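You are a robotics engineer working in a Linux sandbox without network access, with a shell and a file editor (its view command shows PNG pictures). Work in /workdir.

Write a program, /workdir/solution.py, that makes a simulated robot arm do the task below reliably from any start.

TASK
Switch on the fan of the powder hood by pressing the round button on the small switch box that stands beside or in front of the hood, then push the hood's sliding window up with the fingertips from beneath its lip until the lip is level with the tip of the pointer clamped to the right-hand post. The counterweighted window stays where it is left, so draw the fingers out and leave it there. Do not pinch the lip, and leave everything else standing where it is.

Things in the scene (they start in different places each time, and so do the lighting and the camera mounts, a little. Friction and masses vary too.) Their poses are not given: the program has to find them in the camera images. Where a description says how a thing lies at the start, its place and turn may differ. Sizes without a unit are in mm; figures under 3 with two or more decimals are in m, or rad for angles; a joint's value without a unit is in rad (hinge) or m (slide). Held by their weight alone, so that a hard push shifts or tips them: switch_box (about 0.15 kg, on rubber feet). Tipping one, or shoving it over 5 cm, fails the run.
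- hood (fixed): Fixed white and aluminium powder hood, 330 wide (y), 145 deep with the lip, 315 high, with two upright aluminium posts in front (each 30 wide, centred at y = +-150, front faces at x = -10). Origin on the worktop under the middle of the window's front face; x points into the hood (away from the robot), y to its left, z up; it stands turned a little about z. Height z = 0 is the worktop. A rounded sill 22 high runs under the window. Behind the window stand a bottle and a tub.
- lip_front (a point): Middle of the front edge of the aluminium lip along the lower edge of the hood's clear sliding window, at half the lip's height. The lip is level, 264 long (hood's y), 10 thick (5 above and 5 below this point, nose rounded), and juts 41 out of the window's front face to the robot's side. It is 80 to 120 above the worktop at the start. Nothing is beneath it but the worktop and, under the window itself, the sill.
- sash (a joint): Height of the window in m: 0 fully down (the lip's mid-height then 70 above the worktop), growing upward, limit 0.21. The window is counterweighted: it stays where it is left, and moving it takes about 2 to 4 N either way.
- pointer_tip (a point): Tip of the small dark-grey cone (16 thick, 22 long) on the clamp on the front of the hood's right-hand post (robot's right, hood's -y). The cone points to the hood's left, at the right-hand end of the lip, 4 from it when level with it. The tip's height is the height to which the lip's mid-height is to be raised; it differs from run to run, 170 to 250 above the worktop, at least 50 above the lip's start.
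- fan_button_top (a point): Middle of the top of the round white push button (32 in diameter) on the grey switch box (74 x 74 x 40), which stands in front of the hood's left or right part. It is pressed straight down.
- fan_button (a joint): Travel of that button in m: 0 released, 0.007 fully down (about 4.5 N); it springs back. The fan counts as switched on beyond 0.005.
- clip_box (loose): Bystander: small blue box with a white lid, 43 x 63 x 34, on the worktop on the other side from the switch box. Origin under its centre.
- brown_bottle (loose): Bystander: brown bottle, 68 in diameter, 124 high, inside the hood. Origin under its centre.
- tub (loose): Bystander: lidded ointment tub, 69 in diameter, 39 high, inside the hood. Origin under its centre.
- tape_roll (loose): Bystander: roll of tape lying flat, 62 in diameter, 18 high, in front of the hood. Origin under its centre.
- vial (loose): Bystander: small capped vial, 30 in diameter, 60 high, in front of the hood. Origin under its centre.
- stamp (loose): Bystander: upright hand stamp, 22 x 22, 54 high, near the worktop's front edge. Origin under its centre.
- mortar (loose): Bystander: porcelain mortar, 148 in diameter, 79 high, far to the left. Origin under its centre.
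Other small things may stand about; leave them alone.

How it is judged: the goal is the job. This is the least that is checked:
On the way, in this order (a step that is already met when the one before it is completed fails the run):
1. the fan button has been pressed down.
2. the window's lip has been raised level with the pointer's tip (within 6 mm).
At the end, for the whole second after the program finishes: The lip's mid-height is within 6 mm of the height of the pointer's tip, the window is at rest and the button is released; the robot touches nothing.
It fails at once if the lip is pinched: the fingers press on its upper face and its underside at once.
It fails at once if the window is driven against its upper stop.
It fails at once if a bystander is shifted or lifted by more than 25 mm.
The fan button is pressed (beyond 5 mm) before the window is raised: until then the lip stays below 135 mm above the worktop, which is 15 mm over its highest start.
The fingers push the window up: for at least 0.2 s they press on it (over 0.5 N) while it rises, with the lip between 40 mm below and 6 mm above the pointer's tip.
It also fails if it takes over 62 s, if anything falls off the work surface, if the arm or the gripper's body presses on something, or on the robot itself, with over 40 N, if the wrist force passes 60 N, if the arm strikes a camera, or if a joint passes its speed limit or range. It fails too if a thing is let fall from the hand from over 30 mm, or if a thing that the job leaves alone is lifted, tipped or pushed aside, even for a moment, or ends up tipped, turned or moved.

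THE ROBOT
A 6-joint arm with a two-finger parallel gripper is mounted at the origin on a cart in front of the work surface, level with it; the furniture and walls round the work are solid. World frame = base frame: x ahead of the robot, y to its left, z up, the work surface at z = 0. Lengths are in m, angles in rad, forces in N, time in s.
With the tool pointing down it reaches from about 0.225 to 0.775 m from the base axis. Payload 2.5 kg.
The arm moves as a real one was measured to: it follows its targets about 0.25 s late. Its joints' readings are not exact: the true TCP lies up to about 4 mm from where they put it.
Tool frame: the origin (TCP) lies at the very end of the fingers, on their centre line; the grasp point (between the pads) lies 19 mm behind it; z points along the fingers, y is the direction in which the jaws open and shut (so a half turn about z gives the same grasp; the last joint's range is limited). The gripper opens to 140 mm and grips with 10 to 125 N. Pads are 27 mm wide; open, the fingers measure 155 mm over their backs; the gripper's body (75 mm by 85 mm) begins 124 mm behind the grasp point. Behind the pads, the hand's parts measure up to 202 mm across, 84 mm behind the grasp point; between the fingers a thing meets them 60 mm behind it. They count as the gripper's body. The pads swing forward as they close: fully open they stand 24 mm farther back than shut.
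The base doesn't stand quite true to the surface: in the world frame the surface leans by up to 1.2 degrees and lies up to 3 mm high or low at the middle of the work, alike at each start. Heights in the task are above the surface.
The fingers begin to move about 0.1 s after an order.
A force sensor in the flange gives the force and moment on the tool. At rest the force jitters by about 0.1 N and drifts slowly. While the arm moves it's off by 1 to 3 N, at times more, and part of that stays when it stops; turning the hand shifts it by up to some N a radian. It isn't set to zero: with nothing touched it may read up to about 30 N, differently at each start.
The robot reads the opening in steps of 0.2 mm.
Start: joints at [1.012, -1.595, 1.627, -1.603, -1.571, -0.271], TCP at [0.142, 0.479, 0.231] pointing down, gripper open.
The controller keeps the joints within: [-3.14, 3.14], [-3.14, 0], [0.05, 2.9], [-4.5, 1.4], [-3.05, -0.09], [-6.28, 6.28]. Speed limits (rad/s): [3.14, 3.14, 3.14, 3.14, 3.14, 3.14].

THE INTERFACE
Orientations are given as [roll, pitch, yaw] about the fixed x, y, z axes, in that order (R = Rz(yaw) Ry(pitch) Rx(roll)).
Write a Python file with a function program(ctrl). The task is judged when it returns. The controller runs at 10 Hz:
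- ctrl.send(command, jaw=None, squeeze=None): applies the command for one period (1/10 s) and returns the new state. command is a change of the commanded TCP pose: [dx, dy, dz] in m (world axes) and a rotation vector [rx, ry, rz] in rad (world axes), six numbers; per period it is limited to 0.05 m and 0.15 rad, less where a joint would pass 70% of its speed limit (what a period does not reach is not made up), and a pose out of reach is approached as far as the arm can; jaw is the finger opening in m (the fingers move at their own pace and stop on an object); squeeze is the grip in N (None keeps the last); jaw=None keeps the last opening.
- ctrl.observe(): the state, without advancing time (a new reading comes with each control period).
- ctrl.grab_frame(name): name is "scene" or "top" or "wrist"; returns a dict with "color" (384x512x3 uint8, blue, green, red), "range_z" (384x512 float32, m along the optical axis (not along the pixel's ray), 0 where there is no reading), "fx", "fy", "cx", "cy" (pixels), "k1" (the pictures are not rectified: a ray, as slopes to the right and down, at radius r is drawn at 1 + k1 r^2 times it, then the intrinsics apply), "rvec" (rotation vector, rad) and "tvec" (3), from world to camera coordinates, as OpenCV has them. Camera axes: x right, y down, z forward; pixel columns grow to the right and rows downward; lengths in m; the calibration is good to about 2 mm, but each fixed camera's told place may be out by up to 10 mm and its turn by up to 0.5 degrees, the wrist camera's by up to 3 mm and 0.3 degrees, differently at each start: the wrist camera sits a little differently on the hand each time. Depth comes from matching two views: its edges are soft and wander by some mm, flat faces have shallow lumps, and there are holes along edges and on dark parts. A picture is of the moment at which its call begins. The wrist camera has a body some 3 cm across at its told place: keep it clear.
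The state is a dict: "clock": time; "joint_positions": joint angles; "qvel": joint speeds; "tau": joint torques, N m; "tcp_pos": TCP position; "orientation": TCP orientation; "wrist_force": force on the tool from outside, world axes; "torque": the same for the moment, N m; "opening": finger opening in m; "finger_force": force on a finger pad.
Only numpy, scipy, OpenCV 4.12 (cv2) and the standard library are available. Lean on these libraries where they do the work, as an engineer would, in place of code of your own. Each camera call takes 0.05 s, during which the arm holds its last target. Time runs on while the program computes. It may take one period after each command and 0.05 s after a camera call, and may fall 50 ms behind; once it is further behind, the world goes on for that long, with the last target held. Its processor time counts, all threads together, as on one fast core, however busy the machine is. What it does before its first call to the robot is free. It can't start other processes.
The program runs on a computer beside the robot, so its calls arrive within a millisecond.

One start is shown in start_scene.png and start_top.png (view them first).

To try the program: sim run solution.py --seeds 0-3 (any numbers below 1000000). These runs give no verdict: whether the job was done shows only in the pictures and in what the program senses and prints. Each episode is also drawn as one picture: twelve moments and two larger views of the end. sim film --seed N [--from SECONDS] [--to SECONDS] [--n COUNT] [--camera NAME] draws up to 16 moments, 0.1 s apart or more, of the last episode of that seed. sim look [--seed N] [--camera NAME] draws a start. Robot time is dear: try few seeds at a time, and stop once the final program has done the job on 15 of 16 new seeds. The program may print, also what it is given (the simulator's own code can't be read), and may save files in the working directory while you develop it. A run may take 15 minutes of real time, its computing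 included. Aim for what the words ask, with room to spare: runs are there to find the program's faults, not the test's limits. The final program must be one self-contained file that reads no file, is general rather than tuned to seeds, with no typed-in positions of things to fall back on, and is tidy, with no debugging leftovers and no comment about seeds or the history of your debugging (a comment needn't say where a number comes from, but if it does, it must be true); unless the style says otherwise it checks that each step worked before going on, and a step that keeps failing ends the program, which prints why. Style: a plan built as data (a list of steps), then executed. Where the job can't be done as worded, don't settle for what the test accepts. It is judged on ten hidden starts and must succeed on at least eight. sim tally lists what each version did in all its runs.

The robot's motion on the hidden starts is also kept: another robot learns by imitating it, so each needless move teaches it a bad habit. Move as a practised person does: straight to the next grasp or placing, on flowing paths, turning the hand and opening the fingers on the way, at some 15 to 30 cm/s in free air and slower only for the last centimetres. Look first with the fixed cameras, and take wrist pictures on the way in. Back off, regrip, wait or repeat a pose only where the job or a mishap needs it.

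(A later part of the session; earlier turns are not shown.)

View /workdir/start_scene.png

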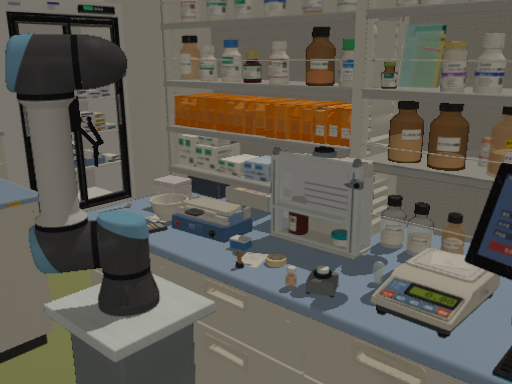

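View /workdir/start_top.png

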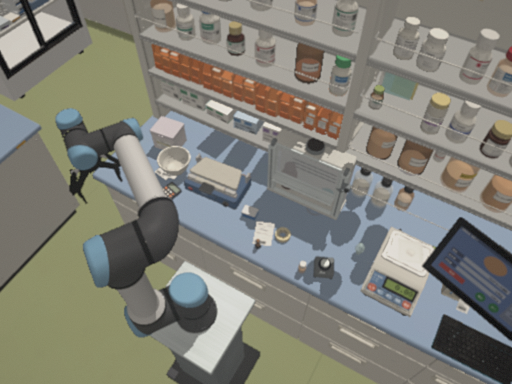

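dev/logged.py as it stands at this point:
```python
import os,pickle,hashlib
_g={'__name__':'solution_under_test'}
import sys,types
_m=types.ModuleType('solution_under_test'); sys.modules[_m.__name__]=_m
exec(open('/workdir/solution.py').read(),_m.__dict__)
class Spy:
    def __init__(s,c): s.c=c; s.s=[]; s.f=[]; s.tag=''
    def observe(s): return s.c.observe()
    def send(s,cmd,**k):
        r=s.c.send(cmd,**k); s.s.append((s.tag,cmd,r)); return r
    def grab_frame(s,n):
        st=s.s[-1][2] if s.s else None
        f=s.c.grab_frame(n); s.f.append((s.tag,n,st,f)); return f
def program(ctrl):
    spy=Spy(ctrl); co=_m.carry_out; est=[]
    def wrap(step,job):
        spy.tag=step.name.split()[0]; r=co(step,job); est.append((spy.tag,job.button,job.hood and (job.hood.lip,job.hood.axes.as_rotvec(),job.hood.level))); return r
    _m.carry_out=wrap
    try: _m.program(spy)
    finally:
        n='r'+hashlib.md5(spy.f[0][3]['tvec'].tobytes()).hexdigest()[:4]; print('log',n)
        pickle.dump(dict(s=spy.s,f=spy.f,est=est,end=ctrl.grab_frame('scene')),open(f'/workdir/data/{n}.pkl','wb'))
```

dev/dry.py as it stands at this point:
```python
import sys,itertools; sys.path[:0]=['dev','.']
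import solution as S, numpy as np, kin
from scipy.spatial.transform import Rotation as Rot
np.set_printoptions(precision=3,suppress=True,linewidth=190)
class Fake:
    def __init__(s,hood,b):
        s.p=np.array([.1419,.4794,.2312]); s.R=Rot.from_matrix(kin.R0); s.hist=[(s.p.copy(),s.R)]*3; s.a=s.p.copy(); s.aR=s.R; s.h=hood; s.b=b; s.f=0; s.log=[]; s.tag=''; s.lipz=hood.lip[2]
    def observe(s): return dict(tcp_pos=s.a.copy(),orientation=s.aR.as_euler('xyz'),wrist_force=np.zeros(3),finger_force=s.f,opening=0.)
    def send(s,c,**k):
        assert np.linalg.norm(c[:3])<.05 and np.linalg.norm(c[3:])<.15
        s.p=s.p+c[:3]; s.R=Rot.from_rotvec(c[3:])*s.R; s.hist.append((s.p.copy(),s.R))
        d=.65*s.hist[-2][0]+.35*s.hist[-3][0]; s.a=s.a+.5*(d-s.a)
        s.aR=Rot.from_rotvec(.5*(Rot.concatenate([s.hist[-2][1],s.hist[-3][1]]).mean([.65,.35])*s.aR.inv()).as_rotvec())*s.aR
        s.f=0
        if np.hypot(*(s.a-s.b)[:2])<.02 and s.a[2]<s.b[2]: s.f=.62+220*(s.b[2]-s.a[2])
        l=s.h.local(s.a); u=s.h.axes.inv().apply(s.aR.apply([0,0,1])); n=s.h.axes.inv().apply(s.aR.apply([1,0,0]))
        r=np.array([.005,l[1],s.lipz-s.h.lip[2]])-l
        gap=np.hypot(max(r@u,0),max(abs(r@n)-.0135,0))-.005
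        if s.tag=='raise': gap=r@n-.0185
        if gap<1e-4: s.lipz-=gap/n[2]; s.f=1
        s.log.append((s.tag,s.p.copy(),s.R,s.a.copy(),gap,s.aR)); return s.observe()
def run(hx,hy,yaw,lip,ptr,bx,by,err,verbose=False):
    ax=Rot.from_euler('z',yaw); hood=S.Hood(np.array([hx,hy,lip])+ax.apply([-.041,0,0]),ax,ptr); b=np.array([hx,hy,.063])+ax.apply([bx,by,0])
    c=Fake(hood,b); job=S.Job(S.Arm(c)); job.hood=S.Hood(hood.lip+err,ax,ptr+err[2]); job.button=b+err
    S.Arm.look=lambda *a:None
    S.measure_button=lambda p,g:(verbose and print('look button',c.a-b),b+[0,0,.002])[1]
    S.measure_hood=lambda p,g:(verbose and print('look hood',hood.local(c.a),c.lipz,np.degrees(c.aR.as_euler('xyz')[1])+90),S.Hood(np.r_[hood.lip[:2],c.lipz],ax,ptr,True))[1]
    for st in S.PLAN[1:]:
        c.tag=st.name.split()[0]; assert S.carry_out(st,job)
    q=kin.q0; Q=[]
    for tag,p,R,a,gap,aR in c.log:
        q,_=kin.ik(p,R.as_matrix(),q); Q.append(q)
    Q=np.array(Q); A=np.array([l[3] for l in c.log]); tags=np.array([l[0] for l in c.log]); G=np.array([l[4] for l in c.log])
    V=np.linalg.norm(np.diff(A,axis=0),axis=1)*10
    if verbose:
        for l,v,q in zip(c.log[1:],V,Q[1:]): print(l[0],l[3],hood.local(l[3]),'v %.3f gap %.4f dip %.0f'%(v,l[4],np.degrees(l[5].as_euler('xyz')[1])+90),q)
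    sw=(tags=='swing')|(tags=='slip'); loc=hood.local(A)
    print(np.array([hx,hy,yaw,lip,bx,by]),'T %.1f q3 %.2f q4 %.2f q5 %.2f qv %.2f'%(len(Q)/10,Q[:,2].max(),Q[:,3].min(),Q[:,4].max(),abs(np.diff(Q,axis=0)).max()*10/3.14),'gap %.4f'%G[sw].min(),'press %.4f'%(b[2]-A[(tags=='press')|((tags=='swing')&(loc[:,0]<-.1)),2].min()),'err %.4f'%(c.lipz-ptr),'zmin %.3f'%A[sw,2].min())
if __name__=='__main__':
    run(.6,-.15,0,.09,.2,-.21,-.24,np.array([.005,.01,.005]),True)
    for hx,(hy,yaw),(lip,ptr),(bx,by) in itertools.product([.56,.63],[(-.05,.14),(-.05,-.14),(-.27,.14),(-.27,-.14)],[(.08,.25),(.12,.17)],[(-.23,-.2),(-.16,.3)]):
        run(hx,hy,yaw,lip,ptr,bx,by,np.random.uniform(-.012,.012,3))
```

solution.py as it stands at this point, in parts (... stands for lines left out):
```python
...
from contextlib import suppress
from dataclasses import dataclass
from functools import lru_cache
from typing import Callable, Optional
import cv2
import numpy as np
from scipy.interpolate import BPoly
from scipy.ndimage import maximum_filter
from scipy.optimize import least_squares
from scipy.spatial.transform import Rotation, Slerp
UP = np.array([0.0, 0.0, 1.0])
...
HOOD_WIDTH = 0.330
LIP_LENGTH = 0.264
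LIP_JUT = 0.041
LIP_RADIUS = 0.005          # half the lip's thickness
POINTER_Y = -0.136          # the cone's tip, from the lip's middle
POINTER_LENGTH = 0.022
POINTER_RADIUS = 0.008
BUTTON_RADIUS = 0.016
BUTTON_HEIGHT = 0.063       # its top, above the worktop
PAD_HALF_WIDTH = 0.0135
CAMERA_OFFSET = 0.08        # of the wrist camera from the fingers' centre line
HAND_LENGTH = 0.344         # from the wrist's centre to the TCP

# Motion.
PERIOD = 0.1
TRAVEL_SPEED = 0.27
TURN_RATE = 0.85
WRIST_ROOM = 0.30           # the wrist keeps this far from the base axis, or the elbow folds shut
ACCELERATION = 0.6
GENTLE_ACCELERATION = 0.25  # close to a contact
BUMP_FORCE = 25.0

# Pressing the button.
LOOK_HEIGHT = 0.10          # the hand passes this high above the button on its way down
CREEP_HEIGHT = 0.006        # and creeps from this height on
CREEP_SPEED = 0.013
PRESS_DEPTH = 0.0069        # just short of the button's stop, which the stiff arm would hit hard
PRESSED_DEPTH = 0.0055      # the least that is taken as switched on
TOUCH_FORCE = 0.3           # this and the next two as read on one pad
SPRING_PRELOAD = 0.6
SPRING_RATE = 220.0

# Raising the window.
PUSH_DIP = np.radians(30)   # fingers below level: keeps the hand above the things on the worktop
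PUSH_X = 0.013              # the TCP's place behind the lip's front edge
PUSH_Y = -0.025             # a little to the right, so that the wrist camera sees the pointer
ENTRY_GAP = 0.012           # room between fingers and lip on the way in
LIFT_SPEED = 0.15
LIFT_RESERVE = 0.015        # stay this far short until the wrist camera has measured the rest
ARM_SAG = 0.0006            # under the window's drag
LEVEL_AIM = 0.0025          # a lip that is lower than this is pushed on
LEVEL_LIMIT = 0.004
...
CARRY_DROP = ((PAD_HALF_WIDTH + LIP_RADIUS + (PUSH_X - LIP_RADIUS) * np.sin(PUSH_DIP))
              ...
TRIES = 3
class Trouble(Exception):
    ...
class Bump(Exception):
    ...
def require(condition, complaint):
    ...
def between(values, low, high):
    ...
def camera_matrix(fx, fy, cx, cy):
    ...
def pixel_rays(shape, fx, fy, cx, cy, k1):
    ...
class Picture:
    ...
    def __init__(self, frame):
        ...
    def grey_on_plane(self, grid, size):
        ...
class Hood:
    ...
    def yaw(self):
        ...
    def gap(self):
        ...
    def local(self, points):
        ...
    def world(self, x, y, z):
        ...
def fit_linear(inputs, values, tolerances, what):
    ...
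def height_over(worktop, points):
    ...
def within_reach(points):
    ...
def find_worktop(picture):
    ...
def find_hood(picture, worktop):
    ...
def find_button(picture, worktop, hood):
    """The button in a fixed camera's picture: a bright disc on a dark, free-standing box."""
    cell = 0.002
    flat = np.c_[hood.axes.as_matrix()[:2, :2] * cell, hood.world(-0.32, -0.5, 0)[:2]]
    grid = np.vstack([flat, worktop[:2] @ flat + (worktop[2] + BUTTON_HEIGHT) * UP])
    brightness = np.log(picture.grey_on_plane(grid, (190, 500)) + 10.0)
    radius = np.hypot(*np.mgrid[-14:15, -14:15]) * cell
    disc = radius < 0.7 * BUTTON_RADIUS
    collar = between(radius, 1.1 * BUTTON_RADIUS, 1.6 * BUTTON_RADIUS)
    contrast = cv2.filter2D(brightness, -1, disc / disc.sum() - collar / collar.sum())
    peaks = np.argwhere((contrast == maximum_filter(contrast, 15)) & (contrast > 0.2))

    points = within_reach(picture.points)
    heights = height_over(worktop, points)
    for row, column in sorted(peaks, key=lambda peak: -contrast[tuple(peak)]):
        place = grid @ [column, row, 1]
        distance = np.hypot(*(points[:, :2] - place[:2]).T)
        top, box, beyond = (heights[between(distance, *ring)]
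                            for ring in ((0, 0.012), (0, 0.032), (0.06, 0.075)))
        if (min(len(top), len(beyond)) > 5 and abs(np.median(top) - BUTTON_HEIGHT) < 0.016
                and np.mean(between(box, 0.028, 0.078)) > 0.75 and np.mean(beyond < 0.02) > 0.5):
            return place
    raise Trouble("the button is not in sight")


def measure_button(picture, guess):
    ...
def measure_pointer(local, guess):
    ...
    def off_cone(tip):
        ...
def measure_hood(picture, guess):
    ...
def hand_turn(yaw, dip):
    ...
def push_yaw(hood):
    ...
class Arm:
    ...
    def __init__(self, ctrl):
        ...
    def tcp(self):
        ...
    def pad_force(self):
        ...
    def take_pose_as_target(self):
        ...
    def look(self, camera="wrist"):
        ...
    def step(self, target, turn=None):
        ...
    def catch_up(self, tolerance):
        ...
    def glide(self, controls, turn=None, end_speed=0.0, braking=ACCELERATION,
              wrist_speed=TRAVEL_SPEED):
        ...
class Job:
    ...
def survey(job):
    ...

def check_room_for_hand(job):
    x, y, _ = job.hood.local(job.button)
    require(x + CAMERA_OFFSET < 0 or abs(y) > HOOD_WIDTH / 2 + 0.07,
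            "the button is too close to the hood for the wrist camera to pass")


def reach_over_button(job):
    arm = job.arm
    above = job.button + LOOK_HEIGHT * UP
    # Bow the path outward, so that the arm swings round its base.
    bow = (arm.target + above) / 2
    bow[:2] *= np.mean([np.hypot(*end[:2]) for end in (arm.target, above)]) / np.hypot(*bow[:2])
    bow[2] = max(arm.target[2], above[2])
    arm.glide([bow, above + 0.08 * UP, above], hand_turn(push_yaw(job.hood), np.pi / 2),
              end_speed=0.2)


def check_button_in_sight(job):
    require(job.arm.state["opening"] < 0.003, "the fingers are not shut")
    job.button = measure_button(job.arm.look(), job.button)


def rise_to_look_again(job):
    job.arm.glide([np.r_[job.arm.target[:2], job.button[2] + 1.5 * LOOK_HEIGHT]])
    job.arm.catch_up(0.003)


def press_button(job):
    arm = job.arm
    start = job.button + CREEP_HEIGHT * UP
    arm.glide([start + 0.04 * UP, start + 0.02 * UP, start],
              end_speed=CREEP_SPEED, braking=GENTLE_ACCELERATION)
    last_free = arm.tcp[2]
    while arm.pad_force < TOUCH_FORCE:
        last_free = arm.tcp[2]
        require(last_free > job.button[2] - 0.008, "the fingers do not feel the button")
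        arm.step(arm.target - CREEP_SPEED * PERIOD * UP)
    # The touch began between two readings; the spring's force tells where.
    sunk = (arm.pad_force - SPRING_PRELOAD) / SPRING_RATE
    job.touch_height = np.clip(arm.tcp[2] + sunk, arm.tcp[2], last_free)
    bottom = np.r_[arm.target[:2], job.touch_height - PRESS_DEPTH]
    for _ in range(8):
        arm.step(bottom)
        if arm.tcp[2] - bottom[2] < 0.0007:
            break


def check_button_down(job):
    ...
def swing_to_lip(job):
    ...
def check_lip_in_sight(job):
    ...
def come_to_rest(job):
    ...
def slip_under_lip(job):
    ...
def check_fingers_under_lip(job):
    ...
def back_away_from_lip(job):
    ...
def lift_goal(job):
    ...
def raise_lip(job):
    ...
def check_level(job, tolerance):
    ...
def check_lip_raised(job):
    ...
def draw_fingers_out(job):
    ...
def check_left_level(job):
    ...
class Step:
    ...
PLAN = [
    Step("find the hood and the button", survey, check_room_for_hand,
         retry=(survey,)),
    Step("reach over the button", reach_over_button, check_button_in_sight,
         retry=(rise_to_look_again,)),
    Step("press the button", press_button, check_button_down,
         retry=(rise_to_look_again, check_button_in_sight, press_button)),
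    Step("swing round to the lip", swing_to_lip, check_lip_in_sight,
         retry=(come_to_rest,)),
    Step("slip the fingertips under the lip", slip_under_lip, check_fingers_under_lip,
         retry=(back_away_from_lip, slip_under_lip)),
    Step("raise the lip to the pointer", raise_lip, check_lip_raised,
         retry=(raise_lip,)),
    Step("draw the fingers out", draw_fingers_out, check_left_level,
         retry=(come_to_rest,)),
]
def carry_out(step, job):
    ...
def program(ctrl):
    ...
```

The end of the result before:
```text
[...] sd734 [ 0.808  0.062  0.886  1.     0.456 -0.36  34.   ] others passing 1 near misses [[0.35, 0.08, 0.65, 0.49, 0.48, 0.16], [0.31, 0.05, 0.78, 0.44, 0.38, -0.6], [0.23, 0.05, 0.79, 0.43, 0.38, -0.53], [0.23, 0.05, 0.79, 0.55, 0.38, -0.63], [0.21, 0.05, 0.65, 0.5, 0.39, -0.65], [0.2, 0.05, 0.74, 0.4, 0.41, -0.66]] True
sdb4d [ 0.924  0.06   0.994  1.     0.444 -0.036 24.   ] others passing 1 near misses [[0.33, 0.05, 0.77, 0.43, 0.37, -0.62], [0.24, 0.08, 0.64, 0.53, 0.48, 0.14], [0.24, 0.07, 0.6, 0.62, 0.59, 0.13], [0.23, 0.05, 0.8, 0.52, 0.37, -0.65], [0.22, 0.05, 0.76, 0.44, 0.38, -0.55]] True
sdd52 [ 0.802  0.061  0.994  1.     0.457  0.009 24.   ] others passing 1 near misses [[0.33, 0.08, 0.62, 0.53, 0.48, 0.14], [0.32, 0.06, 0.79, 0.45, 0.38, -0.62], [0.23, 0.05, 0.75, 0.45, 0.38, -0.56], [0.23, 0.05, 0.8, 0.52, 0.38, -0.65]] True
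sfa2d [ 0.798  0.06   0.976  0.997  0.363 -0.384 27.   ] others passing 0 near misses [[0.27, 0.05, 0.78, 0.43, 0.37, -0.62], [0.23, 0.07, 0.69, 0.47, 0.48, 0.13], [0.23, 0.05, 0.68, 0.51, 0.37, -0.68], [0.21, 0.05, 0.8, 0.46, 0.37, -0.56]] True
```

```bash
cd /workdir; python3 - <<'E'
s=open('solution.py').read()
def rep(a,b):
    global s
    assert s.count(a)==1,a
    s=s.replace(a,b)
rep("(contrast > 0.2))","(contrast > 0.35))")
rep("0.078)) > 0.75","0.078)) > 0.7")
rep("CAMERA_OFFSET = 0.08        # of the wrist camera from the fingers' centre line\n","")
rep("""LOOK_HEIGHT = 0.10          # the hand passes this high above the button on its way down
CREEP_HEIGHT = 0.006        # and creeps from this height on
""","""PRESS_DIP = np.radians(75)  # fingers below level: keeps the wrist camera back from the hood
PRESS_ROOM = 0.05           # how far the wrist camera then reaches beyond the button
LOOK_DISTANCE = 0.10        # from here on the fingers hide the button from the wrist camera
CREEP_HEIGHT = 0.006        # the fingers creep from this height above the button
""")
rep("x + CAMERA_OFFSET < 0","x < -PRESS_ROOM")
rep("PUSH_DIP = np.radians(30)   # fingers below level: keeps the hand above the things on the worktop","PUSH_DIP = np.radians(30)   # keeps the hand's body above the things on the worktop")
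a=s.index("def reach_over_button"); b=s.index("def check_button_in_sight")
s=s[:a]+'''def reach_over_button(job):
    arm, hood = job.arm, job.hood
    turn = hand_turn(push_yaw(hood), PRESS_DIP)
    fingers = turn.apply([0, 0, 1])
    lookout = job.button - LOOK_DISTANCE * fingers
    # The path bows out round the arm's base but stays well in front of the hood.
    _, y, _ = hood.local((arm.target + lookout) / 2)
    bow = np.r_[hood.world(-0.16, y, 0)[:2], arm.target[2]]
    arm.glide([bow, lookout - 0.08 * fingers, lookout], turn, end_speed=0.2)


'''+s[b:]
rep("job.arm.glide([np.r_[job.arm.target[:2], job.button[2] + 1.5 * LOOK_HEIGHT]])","""job.arm.glide([job.arm.target + 0.02 * UP,
                   job.button - job.arm.turn.apply([0, 0, 1.5 * LOOK_DISTANCE])])""")
rep("""    start = job.button + CREEP_HEIGHT * UP
""","""    # The fingertips' lower edge goes on the middle of the button.
    on_top = job.button + arm.turn.apply([PAD_HALF_WIDTH, 0, 0])
    start = on_top + CREEP_HEIGHT * UP
""")
rep("last_free > job.button[2] - 0.008","last_free > on_top[2] - 0.008")
rep("[start + 0.04 * UP, start + 0.02 * UP, start]","[start + 0.045 * UP, start + 0.025 * UP, start]")
open('solution.py','w').write(s)

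s=open('dev/dry.py').read()
rep("if np.hypot(*(s.a-s.b)[:2])<.02 and s.a[2]<s.b[2]: s.f=.62+220*(s.b[2]-s.a[2])","e=s.a-s.aR.apply([.0135,0,0])\n        if np.hypot(*(e-s.b)[:2])<.016 and e[2]<s.b[2]: s.f=.62+220*(s.b[2]-e[2])")
rep("    print(np.array([hx","""    def dist(P,lo,hi): return np.linalg.norm(np.maximum(np.maximum(lo-P,P-hi),0),axis=-1).min()
    RR=Rot.concatenate([l[5] for l in c.log]); W=lambda p: hood.local(A+RR.apply(p))+[-.041,0,lip]
    boxes=[(np.array([-.012,-.165,0]),np.array([.11,.165,.345])),(np.array([-.05,-.182,.155]),np.array([0,-.136,.265]))]
    cam=min(dist(W([.0806,-.009,-.2244]),*b) for b in boxes)-.015
    hand=min(dist(W([sx*x,sy*y,z]),*b) for b in boxes for x,y,z in[(.0135,.008,0),(.02,.035,-.09),(.0375,.045,-.143),(.02,.065,-.185)] for sx in(1,-1) for sy in(1,-1))
    away=np.hypot(*(A-b)[:,:2].T)>.04; low=min(W([-.0135,0,0])[away&(loc[:,0]<-.05)&(tags!='draw'),2])
    print('cam %.3f hand %.3f low %.3f'%(cam,hand,low),np.array([hx""")
rep("[(-.23,-.2),(-.16,.3)]","[(-.25,-.2),(-.16,.3),(-.115,-.15),(-.07,-.33),(-.125,.11)]")
rep("[.56,.63]","[.575,.63]"); rep("[(-.05,.14),(-.05,-.14),(-.27,.14),(-.27,-.14)]","[(-.06,.12),(-.06,-.12),(-.25,-.12)]")
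open('dev/dry.py','w').write(s)
E
python3 dev/dry.py | grep -v "^reach\|^raise\|^draw\|^swing\|^slip"
```

```text
look button [-0.027  0.054  0.134]
look hood [-0.07  -0.04   0.042] 0.09 48.52312978226094
look hood [ 0.013 -0.025  0.011] 0.1269084451478433 30.00677134552047
look hood [ 0.013 -0.025  0.061] 0.17709240257424705 30.000423209095004
look hood [ 0.013 -0.025  0.084] 0.19954968040193247 30.000013225284192
look hood [-0.038 -0.025  0.078] 0.2000754193674103 30.0000000258306
press [ 0.365 -0.356  0.184] [-0.194 -0.206  0.094] v 0.239 gap 0.2043 dip 75 [-1.21  -1.596  1.899 -1.968 -1.326 -1.198]
press [ 0.37  -0.37   0.169] [-0.189 -0.22   0.079] v 0.210 gap 0.1938 dip 75 [-1.193 -1.565  1.909 -2.013 -1.328 -1.181]
press [ 0.377 -0.379  0.154] [-0.182 -0.229  0.064] v 0.189 gap 0.1818 dip 75 [-1.179 -1.54   1.92  -2.054 -1.329 -1.167]
press [ 0.384 -0.384  0.139] [-0.175 -0.234  0.049] v 0.171 gap 0.1700 dip 75 [-1.17  -1.519  1.933 -2.089 -1.33  -1.157]
press [ 0.391 -0.387  0.125] [-0.168 -0.237  0.035] v 0.154 gap 0.1599 dip 75 [-1.165 -1.504  1.947 -2.12  -1.331 -1.152]
press [ 0.396 -0.388  0.113] [-0.163 -0.238  0.023] v 0.135 gap 0.1524 dip 75 [-1.163 -1.492  1.96  -2.144 -1.331 -1.15 ]
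press [ 0.399 -0.389  0.102] [-0.16  -0.239  0.012] v 0.115 gap 0.1477 dip 75 [-1.162 -1.484  1.97  -2.163 -1.331 -1.149]
press [ 0.401 -0.39   0.093] [-0.158 -0.24   0.003] v 0.094 gap 0.1451 dip 75 [-1.162 -1.479  1.977 -2.175 -1.331 -1.149]
press [ 0.402 -0.39   0.086] [-0.157 -0.24  -0.004] v 0.073 gap 0.1440 dip 75 [-1.162 -1.476  1.981 -2.182 -1.331 -1.149]
press [ 0.403 -0.39   0.08 ] [-0.156 -0.24  -0.01 ] v 0.052 gap 0.1436 dip 75 [-1.162 -1.474  1.983 -2.185 -1.331 -1.149]
press [ 0.403 -0.39   0.077] [-0.156 -0.24  -0.013] v 0.034 gap 0.1435 dip 75 [-1.162 -1.473  1.985 -2.189 -1.331 -1.149]
press [ 0.403 -0.39   0.075] [-0.156 -0.24  -0.015] v 0.024 gap 0.1435 dip 75 [-1.162 -1.471  1.987 -2.193 -1.331 -1.149]
press [ 0.403 -0.39   0.073] [-0.156 -0.24  -0.017] v 0.018 gap 0.1436 dip 75 [-1.162 -1.469  1.989 -2.196 -1.331 -1.149]
press [ 0.403 -0.39   0.071] [-0.156 -0.24  -0.019] v 0.016 gap 0.1437 dip 75 [-1.162 -1.468  1.991 -2.2   -1.331 -1.149]
press [ 0.403 -0.39   0.07 ] [-0.156 -0.24  -0.02 ] v 0.014 gap 0.1439 dip 75 [-1.162 -1.466  1.993 -2.203 -1.331 -1.149]
press [ 0.403 -0.39   0.069] [-0.156 -0.24  -0.021] v 0.014 gap 0.1440 dip 75 [-1.162 -1.464  1.994 -2.207 -1.331 -1.149]
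press [ 0.403 -0.39   0.067] [-0.156 -0.24  -0.023] v 0.013 gap 0.1442 dip 75 [-1.162 -1.463  1.996 -2.211 -1.331 -1.149]
press [ 0.403 -0.39   0.066] [-0.156 -0.24  -0.024] v 0.013 gap 0.1444 dip 75 [-1.162 -1.461  1.998 -2.214 -1.331 -1.149]
press [ 0.403 -0.39   0.065] [-0.156 -0.24  -0.025] v 0.013 gap 0.1445 dip 75 [-1.162 -1.457  2.003 -2.223 -1.331 -1.149]
press [ 0.403 -0.39   0.063] [-0.156 -0.24  -0.027] v 0.019 gap 0.1448 dip 75 [-1.162 -1.457  2.003 -2.223 -1.331 -1.149]
press [ 0.403 -0.39   0.061] [-0.156 -0.24  -0.029] v 0.015 gap 0.1451 dip 75 [-1.162 -1.457  2.003 -2.223 -1.331 -1.149]
press [ 0.403 -0.39   0.06 ] [-0.156 -0.24  -0.03 ] v 0.007 gap 0.1452 dip 75 [-1.162 -1.457  2.003 -2.223 -1.331 -1.149]
press [ 0.403 -0.39   0.06 ] [-0.156 -0.24  -0.03 ] v 0.004 gap 0.1453 dip 75 [-1.162 -1.457  2.003 -2.223 -1.331 -1.149]
cam 0.125 hand 0.009 low 0.108 [ 0.6  -0.15  0.    0.09 -0.21 -0.24] T 10.9 q3 2.64 q4 -3.80 q5 -0.65 qv 0.49 gap 0.0105 press 0.0031 err 0.0001 zmin 0.056
cam 0.153 hand 0.008 low 0.099 [ 0.575 -0.06   0.12   0.08  -0.25  -0.2  ] T 10.9 q3 2.71 q4 -3.63 q5 -0.54 qv 0.55 gap 0.0095 press 0.0031 err 0.0001 zmin 0.047
cam 0.151 hand 0.008 low 0.087 [ 0.575 -0.06   0.12   0.08  -0.16   0.3  ] T 9.7 q3 2.71 q4 -3.63 q5 -0.54 qv 0.60 gap 0.0113 press 0.0031 err 0.0001 zmin 0.045
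cam 0.031 hand 0.008 low 0.110 [ 0.575 -0.06   0.12   0.08  -0.115 -0.15 ] T 10.7 q3 2.72 q4 -3.63 q5 -0.54 qv 0.49 gap 0.0097 press 0.0029 err 0.0001 zmin 0.045
cam 0.105 hand 0.008 low 0.084 [ 0.575 -0.06   0.12   0.08  -0.07  -0.33 ] T 12.0 q3 2.72 q4 -3.63 q5 -0.54 qv 0.56 gap 0.0042 press 0.0029 err 0.0001 zmin 0.045
cam 0.066 hand 0.008 low 0.099 [ 0.575 -0.06   0.12   0.08  -0.125  0.11 ] T 9.8 q3 2.71 q4 -3.63 q5 -0.54 qv 0.49 gap 0.0112 press 0.0029 err 0.0001 zmin 0.045
cam 0.153 hand 0.008 low 0.114 [ 0.575 -0.06   0.12   0.12  -0.25  -0.2  ] T 10.1 q3 2.71 q4 -3.41 q5 -0.54 qv 0.47 gap 0.0093 press 0.0031 err 0.0001 zmin 0.060
cam 0.148 hand 0.008 low 0.108 [ 0.575 -0.06   0.12   0.12  -0.16   0.3  ] T 8.8 q3 2.71 q4 -3.41 q5 -0.54 qv 0.48 gap 0.0117 press 0.0031 err 0.0001 zmin 0.060
cam 0.032 hand 0.008 low 0.122 [ 0.575 -0.06   0.12   0.12  -0.115 -0.15 ] T 9.8 q3 2.71 q4 -3.41 q5 -0.54 qv 0.48 gap 0.0116 press 0.0029 err 0.0001 zmin 0.060
cam 0.103 hand 0.008 low 0.121 [ 0.575 -0.06   0.12   0.12  -0.07  -0.33 ] T 11.1 q3 2.71 q4 -3.41 q5 -0.54 qv 0.53 gap 0.0117 press 0.0029 err 0.0001 zmin 0.060
cam 0.067 hand 0.008 low 0.139 [ 0.575 -0.06   0.12   0.12  -0.125  0.11 ] T 9.0 q3 2.71 q4 -3.41 q5 -0.54 qv 0.50 gap 0.0109 press 0.0029 err 0.0001 zmin 0.060
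cam 0.127 hand 0.007 low 0.098 [ 0.575 -0.06  -0.12   0.08  -0.25  -0.2  ] T 10.8 q3 2.75 q4 -3.63 q5 -0.54 qv 0.53 gap 0.0101 press 0.0031 err 0.0001 zmin 0.045
cam 0.127 hand 0.007 low 0.068 [ 0.575 -0.06  -0.12   0.08  -0.16   0.3  ] T 10.0 q3 2.75 q4 -3.63 q5 -0.54 qv 0.61 gap 0.0120 press 0.0031 err 0.0001 zmin 0.045
cam 0.035 hand 0.007 low 0.102 [ 0.575 -0.06  -0.12   0.08  -0.115 -0.15 ] T 10.4 q3 2.74 q4 -3.63 q5 -0.54 qv 0.52 gap 0.0102 press 0.0029 err 0.0001 zmin 0.046
cam 0.099 hand 0.007 low 0.103 [ 0.575 -0.06  -0.12   0.08  -0.07  -0.33 ] T 11.5 q3 2.74 q4 -3.63 q5 -0.54 qv 0.48 gap 0.0034 press 0.0029 err 0.0001 zmin 0.045
cam 0.070 hand 0.007 low 0.102 [ 0.575 -0.06  -0.12   0.08  -0.125  0.11 ] T 9.6 q3 2.74 q4 -3.63 q5 -0.54 qv 0.52 gap 0.0113 press 0.0029 err 0.0001 zmin 0.046
cam 0.128 hand 0.007 low 0.109 [ 0.575 -0.06  -0.12   0.12  -0.25  -0.2  ] T 9.9 q3 2.74 q4 -3.40 q5 -0.54 qv 0.53 gap 0.0119 press 0.0031 err 0.0001 zmin 0.060
cam 0.128 hand 0.007 low 0.120 [ 0.575 -0.06  -0.12   0.12  -0.16   0.3  ] T 9.1 q3 2.74 q4 -3.40 q5 -0.54 qv 0.53 gap 0.0109 press 0.0031 err 0.0001 zmin 0.060
cam 0.035 hand 0.007 low 0.132 [ 0.575 -0.06  -0.12   0.12  -0.115 -0.15 ] T 9.6 q3 2.74 q4 -3.40 q5 -0.54 qv 0.48 gap 0.0102 press 0.0029 err 0.0001 zmin 0.060
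cam 0.105 hand 0.007 low 0.124 [ 0.575 -0.06  -0.12   0.12  -0.07  -0.33 ] T 10.8 q3 2.74 q4 -3.40 q5 -0.54 qv 0.48 gap 0.0114 press 0.0029 err 0.0001 zmin 0.060
cam 0.070 hand 0.007 low 0.140 [ 0.575 -0.06  -0.12   0.12  -0.125  0.11 ] T 9.0 q3 2.74 q4 -3.40 q5 -0.54 qv 0.50 gap 0.0075 press 0.0029 err 0.0001 zmin 0.060
cam 0.155 hand 0.009 low 0.072 [ 0.575 -0.25  -0.12   0.08  -0.25  -0.2  ] T 11.2 q3 2.59 q4 -3.76 q5 -0.63 qv 0.50 gap 0.0119 press 0.0031 err 0.0001 zmin 0.045
cam 0.146 hand 0.009 low 0.089 [ 0.575 -0.25  -0.12   0.08  -0.16   0.3  ] T 10.1 q3 2.59 q4 -3.76 q5 -0.63 qv 0.46 gap 0.0113 press 0.0031 err 0.0001 zmin 0.046
cam 0.031 hand 0.009 low 0.084 [ 0.575 -0.25  -0.12   0.08  -0.115 -0.15 ] T 11.2 q3 2.59 q4 -3.76 q5 -0.63 qv 0.46 gap 0.0114 press 0.0029 err 0.0001 zmin 0.045
cam 0.097 hand 0.009 low 0.094 [ 0.575 -0.25  -0.12   0.08  -0.07  -0.33 ] T 12.4 q3 2.59 q4 -3.76 q5 -0.63 qv 0.49 gap 0.0041 press 0.0029 err 0.0001 zmin 0.046
cam 0.065 hand 0.009 low 0.098 [ 0.575 -0.25  -0.12   0.08  -0.125  0.11 ] T 10.2 q3 2.58 q4 -3.76 q5 -0.63 qv 0.45 gap 0.0112 press 0.0029 err 0.0001 zmin 0.045
cam 0.155 hand 0.009 low 0.114 [ 0.575 -0.25  -0.12   0.12  -0.25  -0.2  ] T 10.5 q3 2.63 q4 -3.59 q5 -0.63 qv 0.45 gap 0.0100 press 0.0031 err 0.0001 zmin 0.060
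cam 0.150 hand 0.009 low 0.109 [ 0.575 -0.25  -0.12   0.12  -0.16   0.3  ] T 9.5 q3 2.63 q4 -3.59 q5 -0.63 qv 0.46 gap 0.0113 press 0.0031 err 0.0001 zmin 0.060
cam 0.031 hand 0.009 low 0.119 [ 0.575 -0.25  -0.12   0.12  -0.115 -0.15 ] T 10.3 q3 2.63 q4 -3.59 q5 -0.63 qv 0.47 gap 0.0118 press 0.0029 err 0.0001 zmin 0.060
cam 0.103 hand 0.009 low 0.129 [ 0.575 -0.25  -0.12   0.12  -0.07  -0.33 ] T 11.5 q3 2.63 q4 -3.59 q5 -0.63 qv 0.48 gap 0.0114 press 0.0029 err 0.0001 zmin 0.060
cam 0.065 hand 0.009 low 0.134 [ 0.575 -0.25  -0.12   0.12  -0.125  0.11 ] T 9.4 q3 2.63 q4 -3.59 q5 -0.63 qv 0.48 gap 0.0111 press 0.0029 err 0.0001 zmin 0.060
cam 0.155 hand 0.009 low 0.076 [ 0.63 -0.06  0.12  0.08 -0.25 -0.2 ] T 10.9 q3 2.61 q4 -3.88 q5 -0.71 qv 0.53 gap 0.0117 press 0.0031 err 0.0001 zmin 0.045
cam 0.144 hand 0.009 low 0.097 [ 0.63 -0.06  0.12  0.08 -0.16  0.3 ] T 9.8 q3 2.60 q4 -3.88 q5 -0.71 qv 0.46 gap 0.0111 press 0.0031 err 0.0001 zmin 0.045
cam 0.031 hand 0.009 low 0.101 [ 0.63  -0.06   0.12   0.08  -0.115 -0.15 ] T 10.7 q3 2.60 q4 -3.88 q5 -0.71 qv 0.49 gap 0.0113 press 0.0029 err 0.0001 zmin 0.045
cam 0.099 hand 0.009 low 0.088 [ 0.63 -0.06  0.12  0.08 -0.07 -0.33] T 12.0 q3 2.62 q4 -3.88 q5 -0.71 qv 0.52 gap 0.0042 press 0.0029 err 0.0001 zmin 0.045
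cam 0.065 hand 0.009 low 0.097 [ 0.63  -0.06   0.12   0.08  -0.125  0.11 ] T 9.9 q3 2.61 q4 -3.88 q5 -0.71 qv 0.48 gap 0.0113 press 0.0029 err 0.0001 zmin 0.045
cam 0.155 hand 0.009 low 0.109 [ 0.63 -0.06  0.12  0.12 -0.25 -0.2 ] T 10.2 q3 2.66 q4 -3.72 q5 -0.71 qv 0.50 gap 0.0119 press 0.0031 err 0.0001 zmin 0.060
cam 0.148 hand 0.009 low 0.108 [ 0.63 -0.06  0.12  0.12 -0.16  0.3 ] T 9.0 q3 2.66 q4 -3.72 q5 -0.71 qv 0.49 gap 0.0113 press 0.0031 err 0.0001 zmin 0.060
cam 0.031 hand 0.009 low 0.131 [ 0.63  -0.06   0.12   0.12  -0.115 -0.15 ] T 9.9 q3 2.66 q4 -3.72 q5 -0.71 qv 0.52 gap 0.0114 press 0.0029 err 0.0001 zmin 0.060
cam 0.101 hand 0.009 low 0.121 [ 0.63 -0.06  0.12  0.12 -0.07 -0.33] T 11.1 q3 2.66 q4 -3.72 q5 -0.71 qv 0.49 gap 0.0118 press 0.0029 err 0.0001 zmin 0.060
cam 0.065 hand 0.009 low 0.142 [ 0.63  -0.06   0.12   0.12  -0.125  0.11 ] T 9.0 q3 2.66 q4 -3.72 q5 -0.71 qv 0.48 gap 0.0099 press 0.0029 err 0.0001 zmin 0.060
cam 0.155 hand 0.009 low 0.102 [ 0.63 -0.06 -0.12  0.08 -0.25 -0.2 ] T 10.7 q3 2.64 q4 -4.14 q5 -1.07 qv 0.57 gap 0.0103 press 0.0031 err 0.0001 zmin 0.046
cam 0.142 hand 0.009 low 0.105 [ 0.63 -0.06 -0.12  0.08 -0.16  0.3 ] T 9.9 q3 2.64 q4 -4.14 q5 -1.07 qv 0.51 gap 0.0083 press 0.0031 err 0.0001 zmin 0.046
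cam 0.031 hand 0.009 low 0.094 [ 0.63  -0.06  -0.12   0.08  -0.115 -0.15 ] T 10.5 q3 2.65 q4 -4.14 q5 -1.07 qv 0.54 gap 0.0115 press 0.0029 err 0.0001 zmin 0.045
cam 0.097 hand 0.009 low 0.094 [ 0.63 -0.06 -0.12  0.08 -0.07 -0.33] T 11.7 q3 2.65 q4 -4.14 q5 -1.07 qv 0.51 gap 0.0040 press 0.0029 err 0.0001 zmin 0.045
cam 0.065 hand 0.009 low 0.090 [ 0.63  -0.06  -0.12   0.08  -0.125  0.11 ] T 9.8 q3 2.66 q4 -4.14 q5 -1.07 qv 0.53 gap 0.0114 press 0.0029 err 0.0001 zmin 0.046
cam 0.155 hand 0.009 low 0.113 [ 0.63 -0.06 -0.12  0.12 -0.25 -0.2 ] T 9.9 q3 2.72 q4 -3.97 q5 -1.07 qv 0.52 gap 0.0111 press 0.0031 err 0.0001 zmin 0.060
cam 0.146 hand 0.009 low 0.107 [ 0.63 -0.06 -0.12  0.12 -0.16  0.3 ] T 8.9 q3 2.72 q4 -3.97 q5 -1.07 qv 0.55 gap 0.0115 press 0.0031 err 0.0001 zmin 0.060
cam 0.031 hand 0.009 low 0.130 [ 0.63  -0.06  -0.12   0.12  -0.115 -0.15 ] T 9.7 q3 2.72 q4 -3.97 q5 -1.07 qv 0.51 gap 0.0114 press 0.0029 err 0.0001 zmin 0.060
cam 0.104 hand 0.009 low 0.136 [ 0.63 -0.06 -0.12  0.12 -0.07 -0.33] T 11.0 q3 2.72 q4 -3.97 q5 -1.07 qv 0.48 gap 0.0112 press 0.0029 err 0.0001 zmin 0.060
cam 0.065 hand 0.009 low 0.129 [ 0.63  -0.06  -0.12   0.12  -0.125  0.11 ] T 9.0 q3 2.72 q4 -3.97 q5 -1.07 qv 0.49 gap 0.0102 press 0.0029 err 0.0001 zmin 0.060
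cam 0.155 hand 0.009 low 0.099 [ 0.63 -0.25 -0.12  0.08 -0.25 -0.2 ] T 11.4 q3 2.46 q4 -3.78 q5 -0.74 qv 0.47 gap 0.0100 press 0.0031 err 0.0001 zmin 0.046
cam 0.146 hand 0.009 low 0.105 [ 0.63 -0.25 -0.12  0.08 -0.16  0.3 ] T 10.4 q3 2.46 q4 -3.78 q5 -0.74 qv 0.42 gap 0.0098 press 0.0031 err 0.0001 zmin 0.046
cam 0.031 hand 0.009 low 0.069 [ 0.63  -0.25  -0.12   0.08  -0.115 -0.15 ] T 11.2 q3 2.48 q4 -3.78 q5 -0.74 qv 0.44 gap 0.0120 press 0.0029 err 0.0001 zmin 0.045
cam 0.095 hand 0.009 low 0.116 [ 0.63 -0.25 -0.12  0.08 -0.07 -0.33] T 12.3 q3 2.45 q4 -3.78 q5 -0.74 qv 0.40 gap 0.0039 press 0.0029 err 0.0001 zmin 0.045
cam 0.065 hand 0.009 low 0.101 [ 0.63  -0.25  -0.12   0.08  -0.125  0.11 ] T 10.3 q3 2.46 q4 -3.78 q5 -0.74 qv 0.41 gap 0.0105 press 0.0029 err 0.0001 zmin 0.046
cam 0.155 hand 0.009 low 0.107 [ 0.63 -0.25 -0.12  0.12 -0.25 -0.2 ] T 10.6 q3 2.52 q4 -3.65 q5 -0.74 qv 0.43 gap 0.0120 press 0.0031 err 0.0001 zmin 0.060
cam 0.149 hand 0.009 low 0.107 [ 0.63 -0.25 -0.12  0.12 -0.16  0.3 ] T 9.6 q3 2.52 q4 -3.65 q5 -0.74 qv 0.42 gap 0.0118 press 0.0031 err 0.0001 zmin 0.060
cam 0.031 hand 0.009 low 0.130 [ 0.63  -0.25  -0.12   0.12  -0.115 -0.15 ] T 10.3 q3 2.52 q4 -3.65 q5 -0.74 qv 0.43 gap 0.0114 press 0.0029 err 0.0001 zmin 0.060
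cam 0.102 hand 0.009 low 0.129 [ 0.63 -0.25 -0.12  0.12 -0.07 -0.33] T 11.5 q3 2.52 q4 -3.65 q5 -0.74 qv 0.42 gap 0.0116 press 0.0029 err 0.0001 zmin 0.060
cam 0.065 hand 0.009 low 0.134 [ 0.63  -0.25  -0.12   0.12  -0.125  0.11 ] T 9.5 q3 2.52 q4 -3.65 q5 -0.74 qv 0.42 gap 0.0106 press 0.0029 err 0.0001 zmin 0.060
```

```bash
cd /workdir; sed -i "s/hand=min(dist(W(\[sx\*x,sy\*y,z\]),\*b)/hand=min(dist(W([sx*x,sy*y,z])[np.isin(tags,['reach','press','swing'])],*b)/; s/G\[sw\].min()/G[sw\&(abs(loc[:,1])<.15)].min()/" dev/dry.py; python3 dev/dry.py | grep "^cam" | sort -k4 -n | head -4;  python3 dev/dry.py | grep -o "gap [0-9.]* press" | sort | head -2; sim run dev/logged.py --seeds 109-111; sim run dev/logged.py --seeds 118;  sim run dev/logged.py --seeds 100
```

```text
cam 0.102 hand 0.023 low 0.146 [ 0.63 -0.06  0.12  0.12 -0.07 -0.33] T 11.1 q3 2.66 q4 -3.72 q5 -0.71 qv 0.48 gap 0.0102 press 0.0029 err 0.0001 zmin 0.060
cam 0.107 hand 0.024 low 0.132 [ 0.575 -0.06  -0.12   0.12  -0.07  -0.33 ] T 10.8 q3 2.74 q4 -3.40 q5 -0.54 qv 0.49 gap 0.0115 press 0.0029 err 0.0001 zmin 0.060
cam 0.100 hand 0.026 low 0.119 [ 0.575 -0.25  -0.12   0.12  -0.07  -0.33 ] T 11.6 q3 2.63 q4 -3.59 q5 -0.63 qv 0.47 gap 0.0119 press 0.0029 err 0.0001 zmin 0.060
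cam 0.104 hand 0.026 low 0.132 [ 0.63 -0.25 -0.12  0.12 -0.07 -0.33] T 11.6 q3 2.52 q4 -3.65 q5 -0.74 qv 0.44 gap 0.0113 press 0.0029 err 0.0001 zmin 0.060
gap 0.0072 press
gap 0.0079 press
seed 109: ran (11.15 s)
  peaks (forces smoothed over 0.04 s; joint_speed as a share of its limit): {'wrist_N': 7.4, 'joint_speed': 0.48}
  printed:
    Done: fan button pressed, lip +0.6 mm from the pointer's height.
    log raa3c
seed 110: ran (12.05 s)
  peaks (forces smoothed over 0.04 s; joint_speed as a share of its limit): {'wrist_N': 5.8, 'joint_speed': 0.44}
  printed:
    Done: fan button pressed, lip +0.7 mm from the pointer's height.
    log r9537
seed 111: ran (11.95 s)
  peaks (forces smoothed over 0.04 s; joint_speed as a share of its limit): {'wrist_N': 6.59, 'joint_speed': 0.43}
  printed:
    Done: fan button pressed, lip -0.1 mm from the pointer's height.
    log rc9b2
seed 109 drawn, picture: /workdir/pics/film_41_109.png
seed 110 drawn, picture: /workdir/pics/film_41_110.png
seed 111 drawn, picture: /workdir/pics/film_41_111.png
3 run
seed 118: ran (13.42 s, 0.07 s of it while the program computed)
  peaks (forces smoothed over 0.04 s; joint_speed as a share of its limit): {'wrist_N': 8.83, 'joint_speed': 0.49}
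  printed:
    Done: fan button pressed, lip +0.3 mm from the pointer's height.
    log r3fa1
seed 118 drawn, picture: /workdir/pics/film_42_118.png
1 run
seed 100: ran (12.52 s, 0.07 s of it while the program computed)
  peaks (forces smoothed over 0.04 s; joint_speed as a share of its limit): {'wrist_N': 8.33, 'joint_speed': 0.47}
  printed:
    Done: fan button pressed, lip -0.5 mm from the pointer's height.
    log rb32c
seed 100 drawn, picture: /workdir/pics/film_43_100.png
1 run
```

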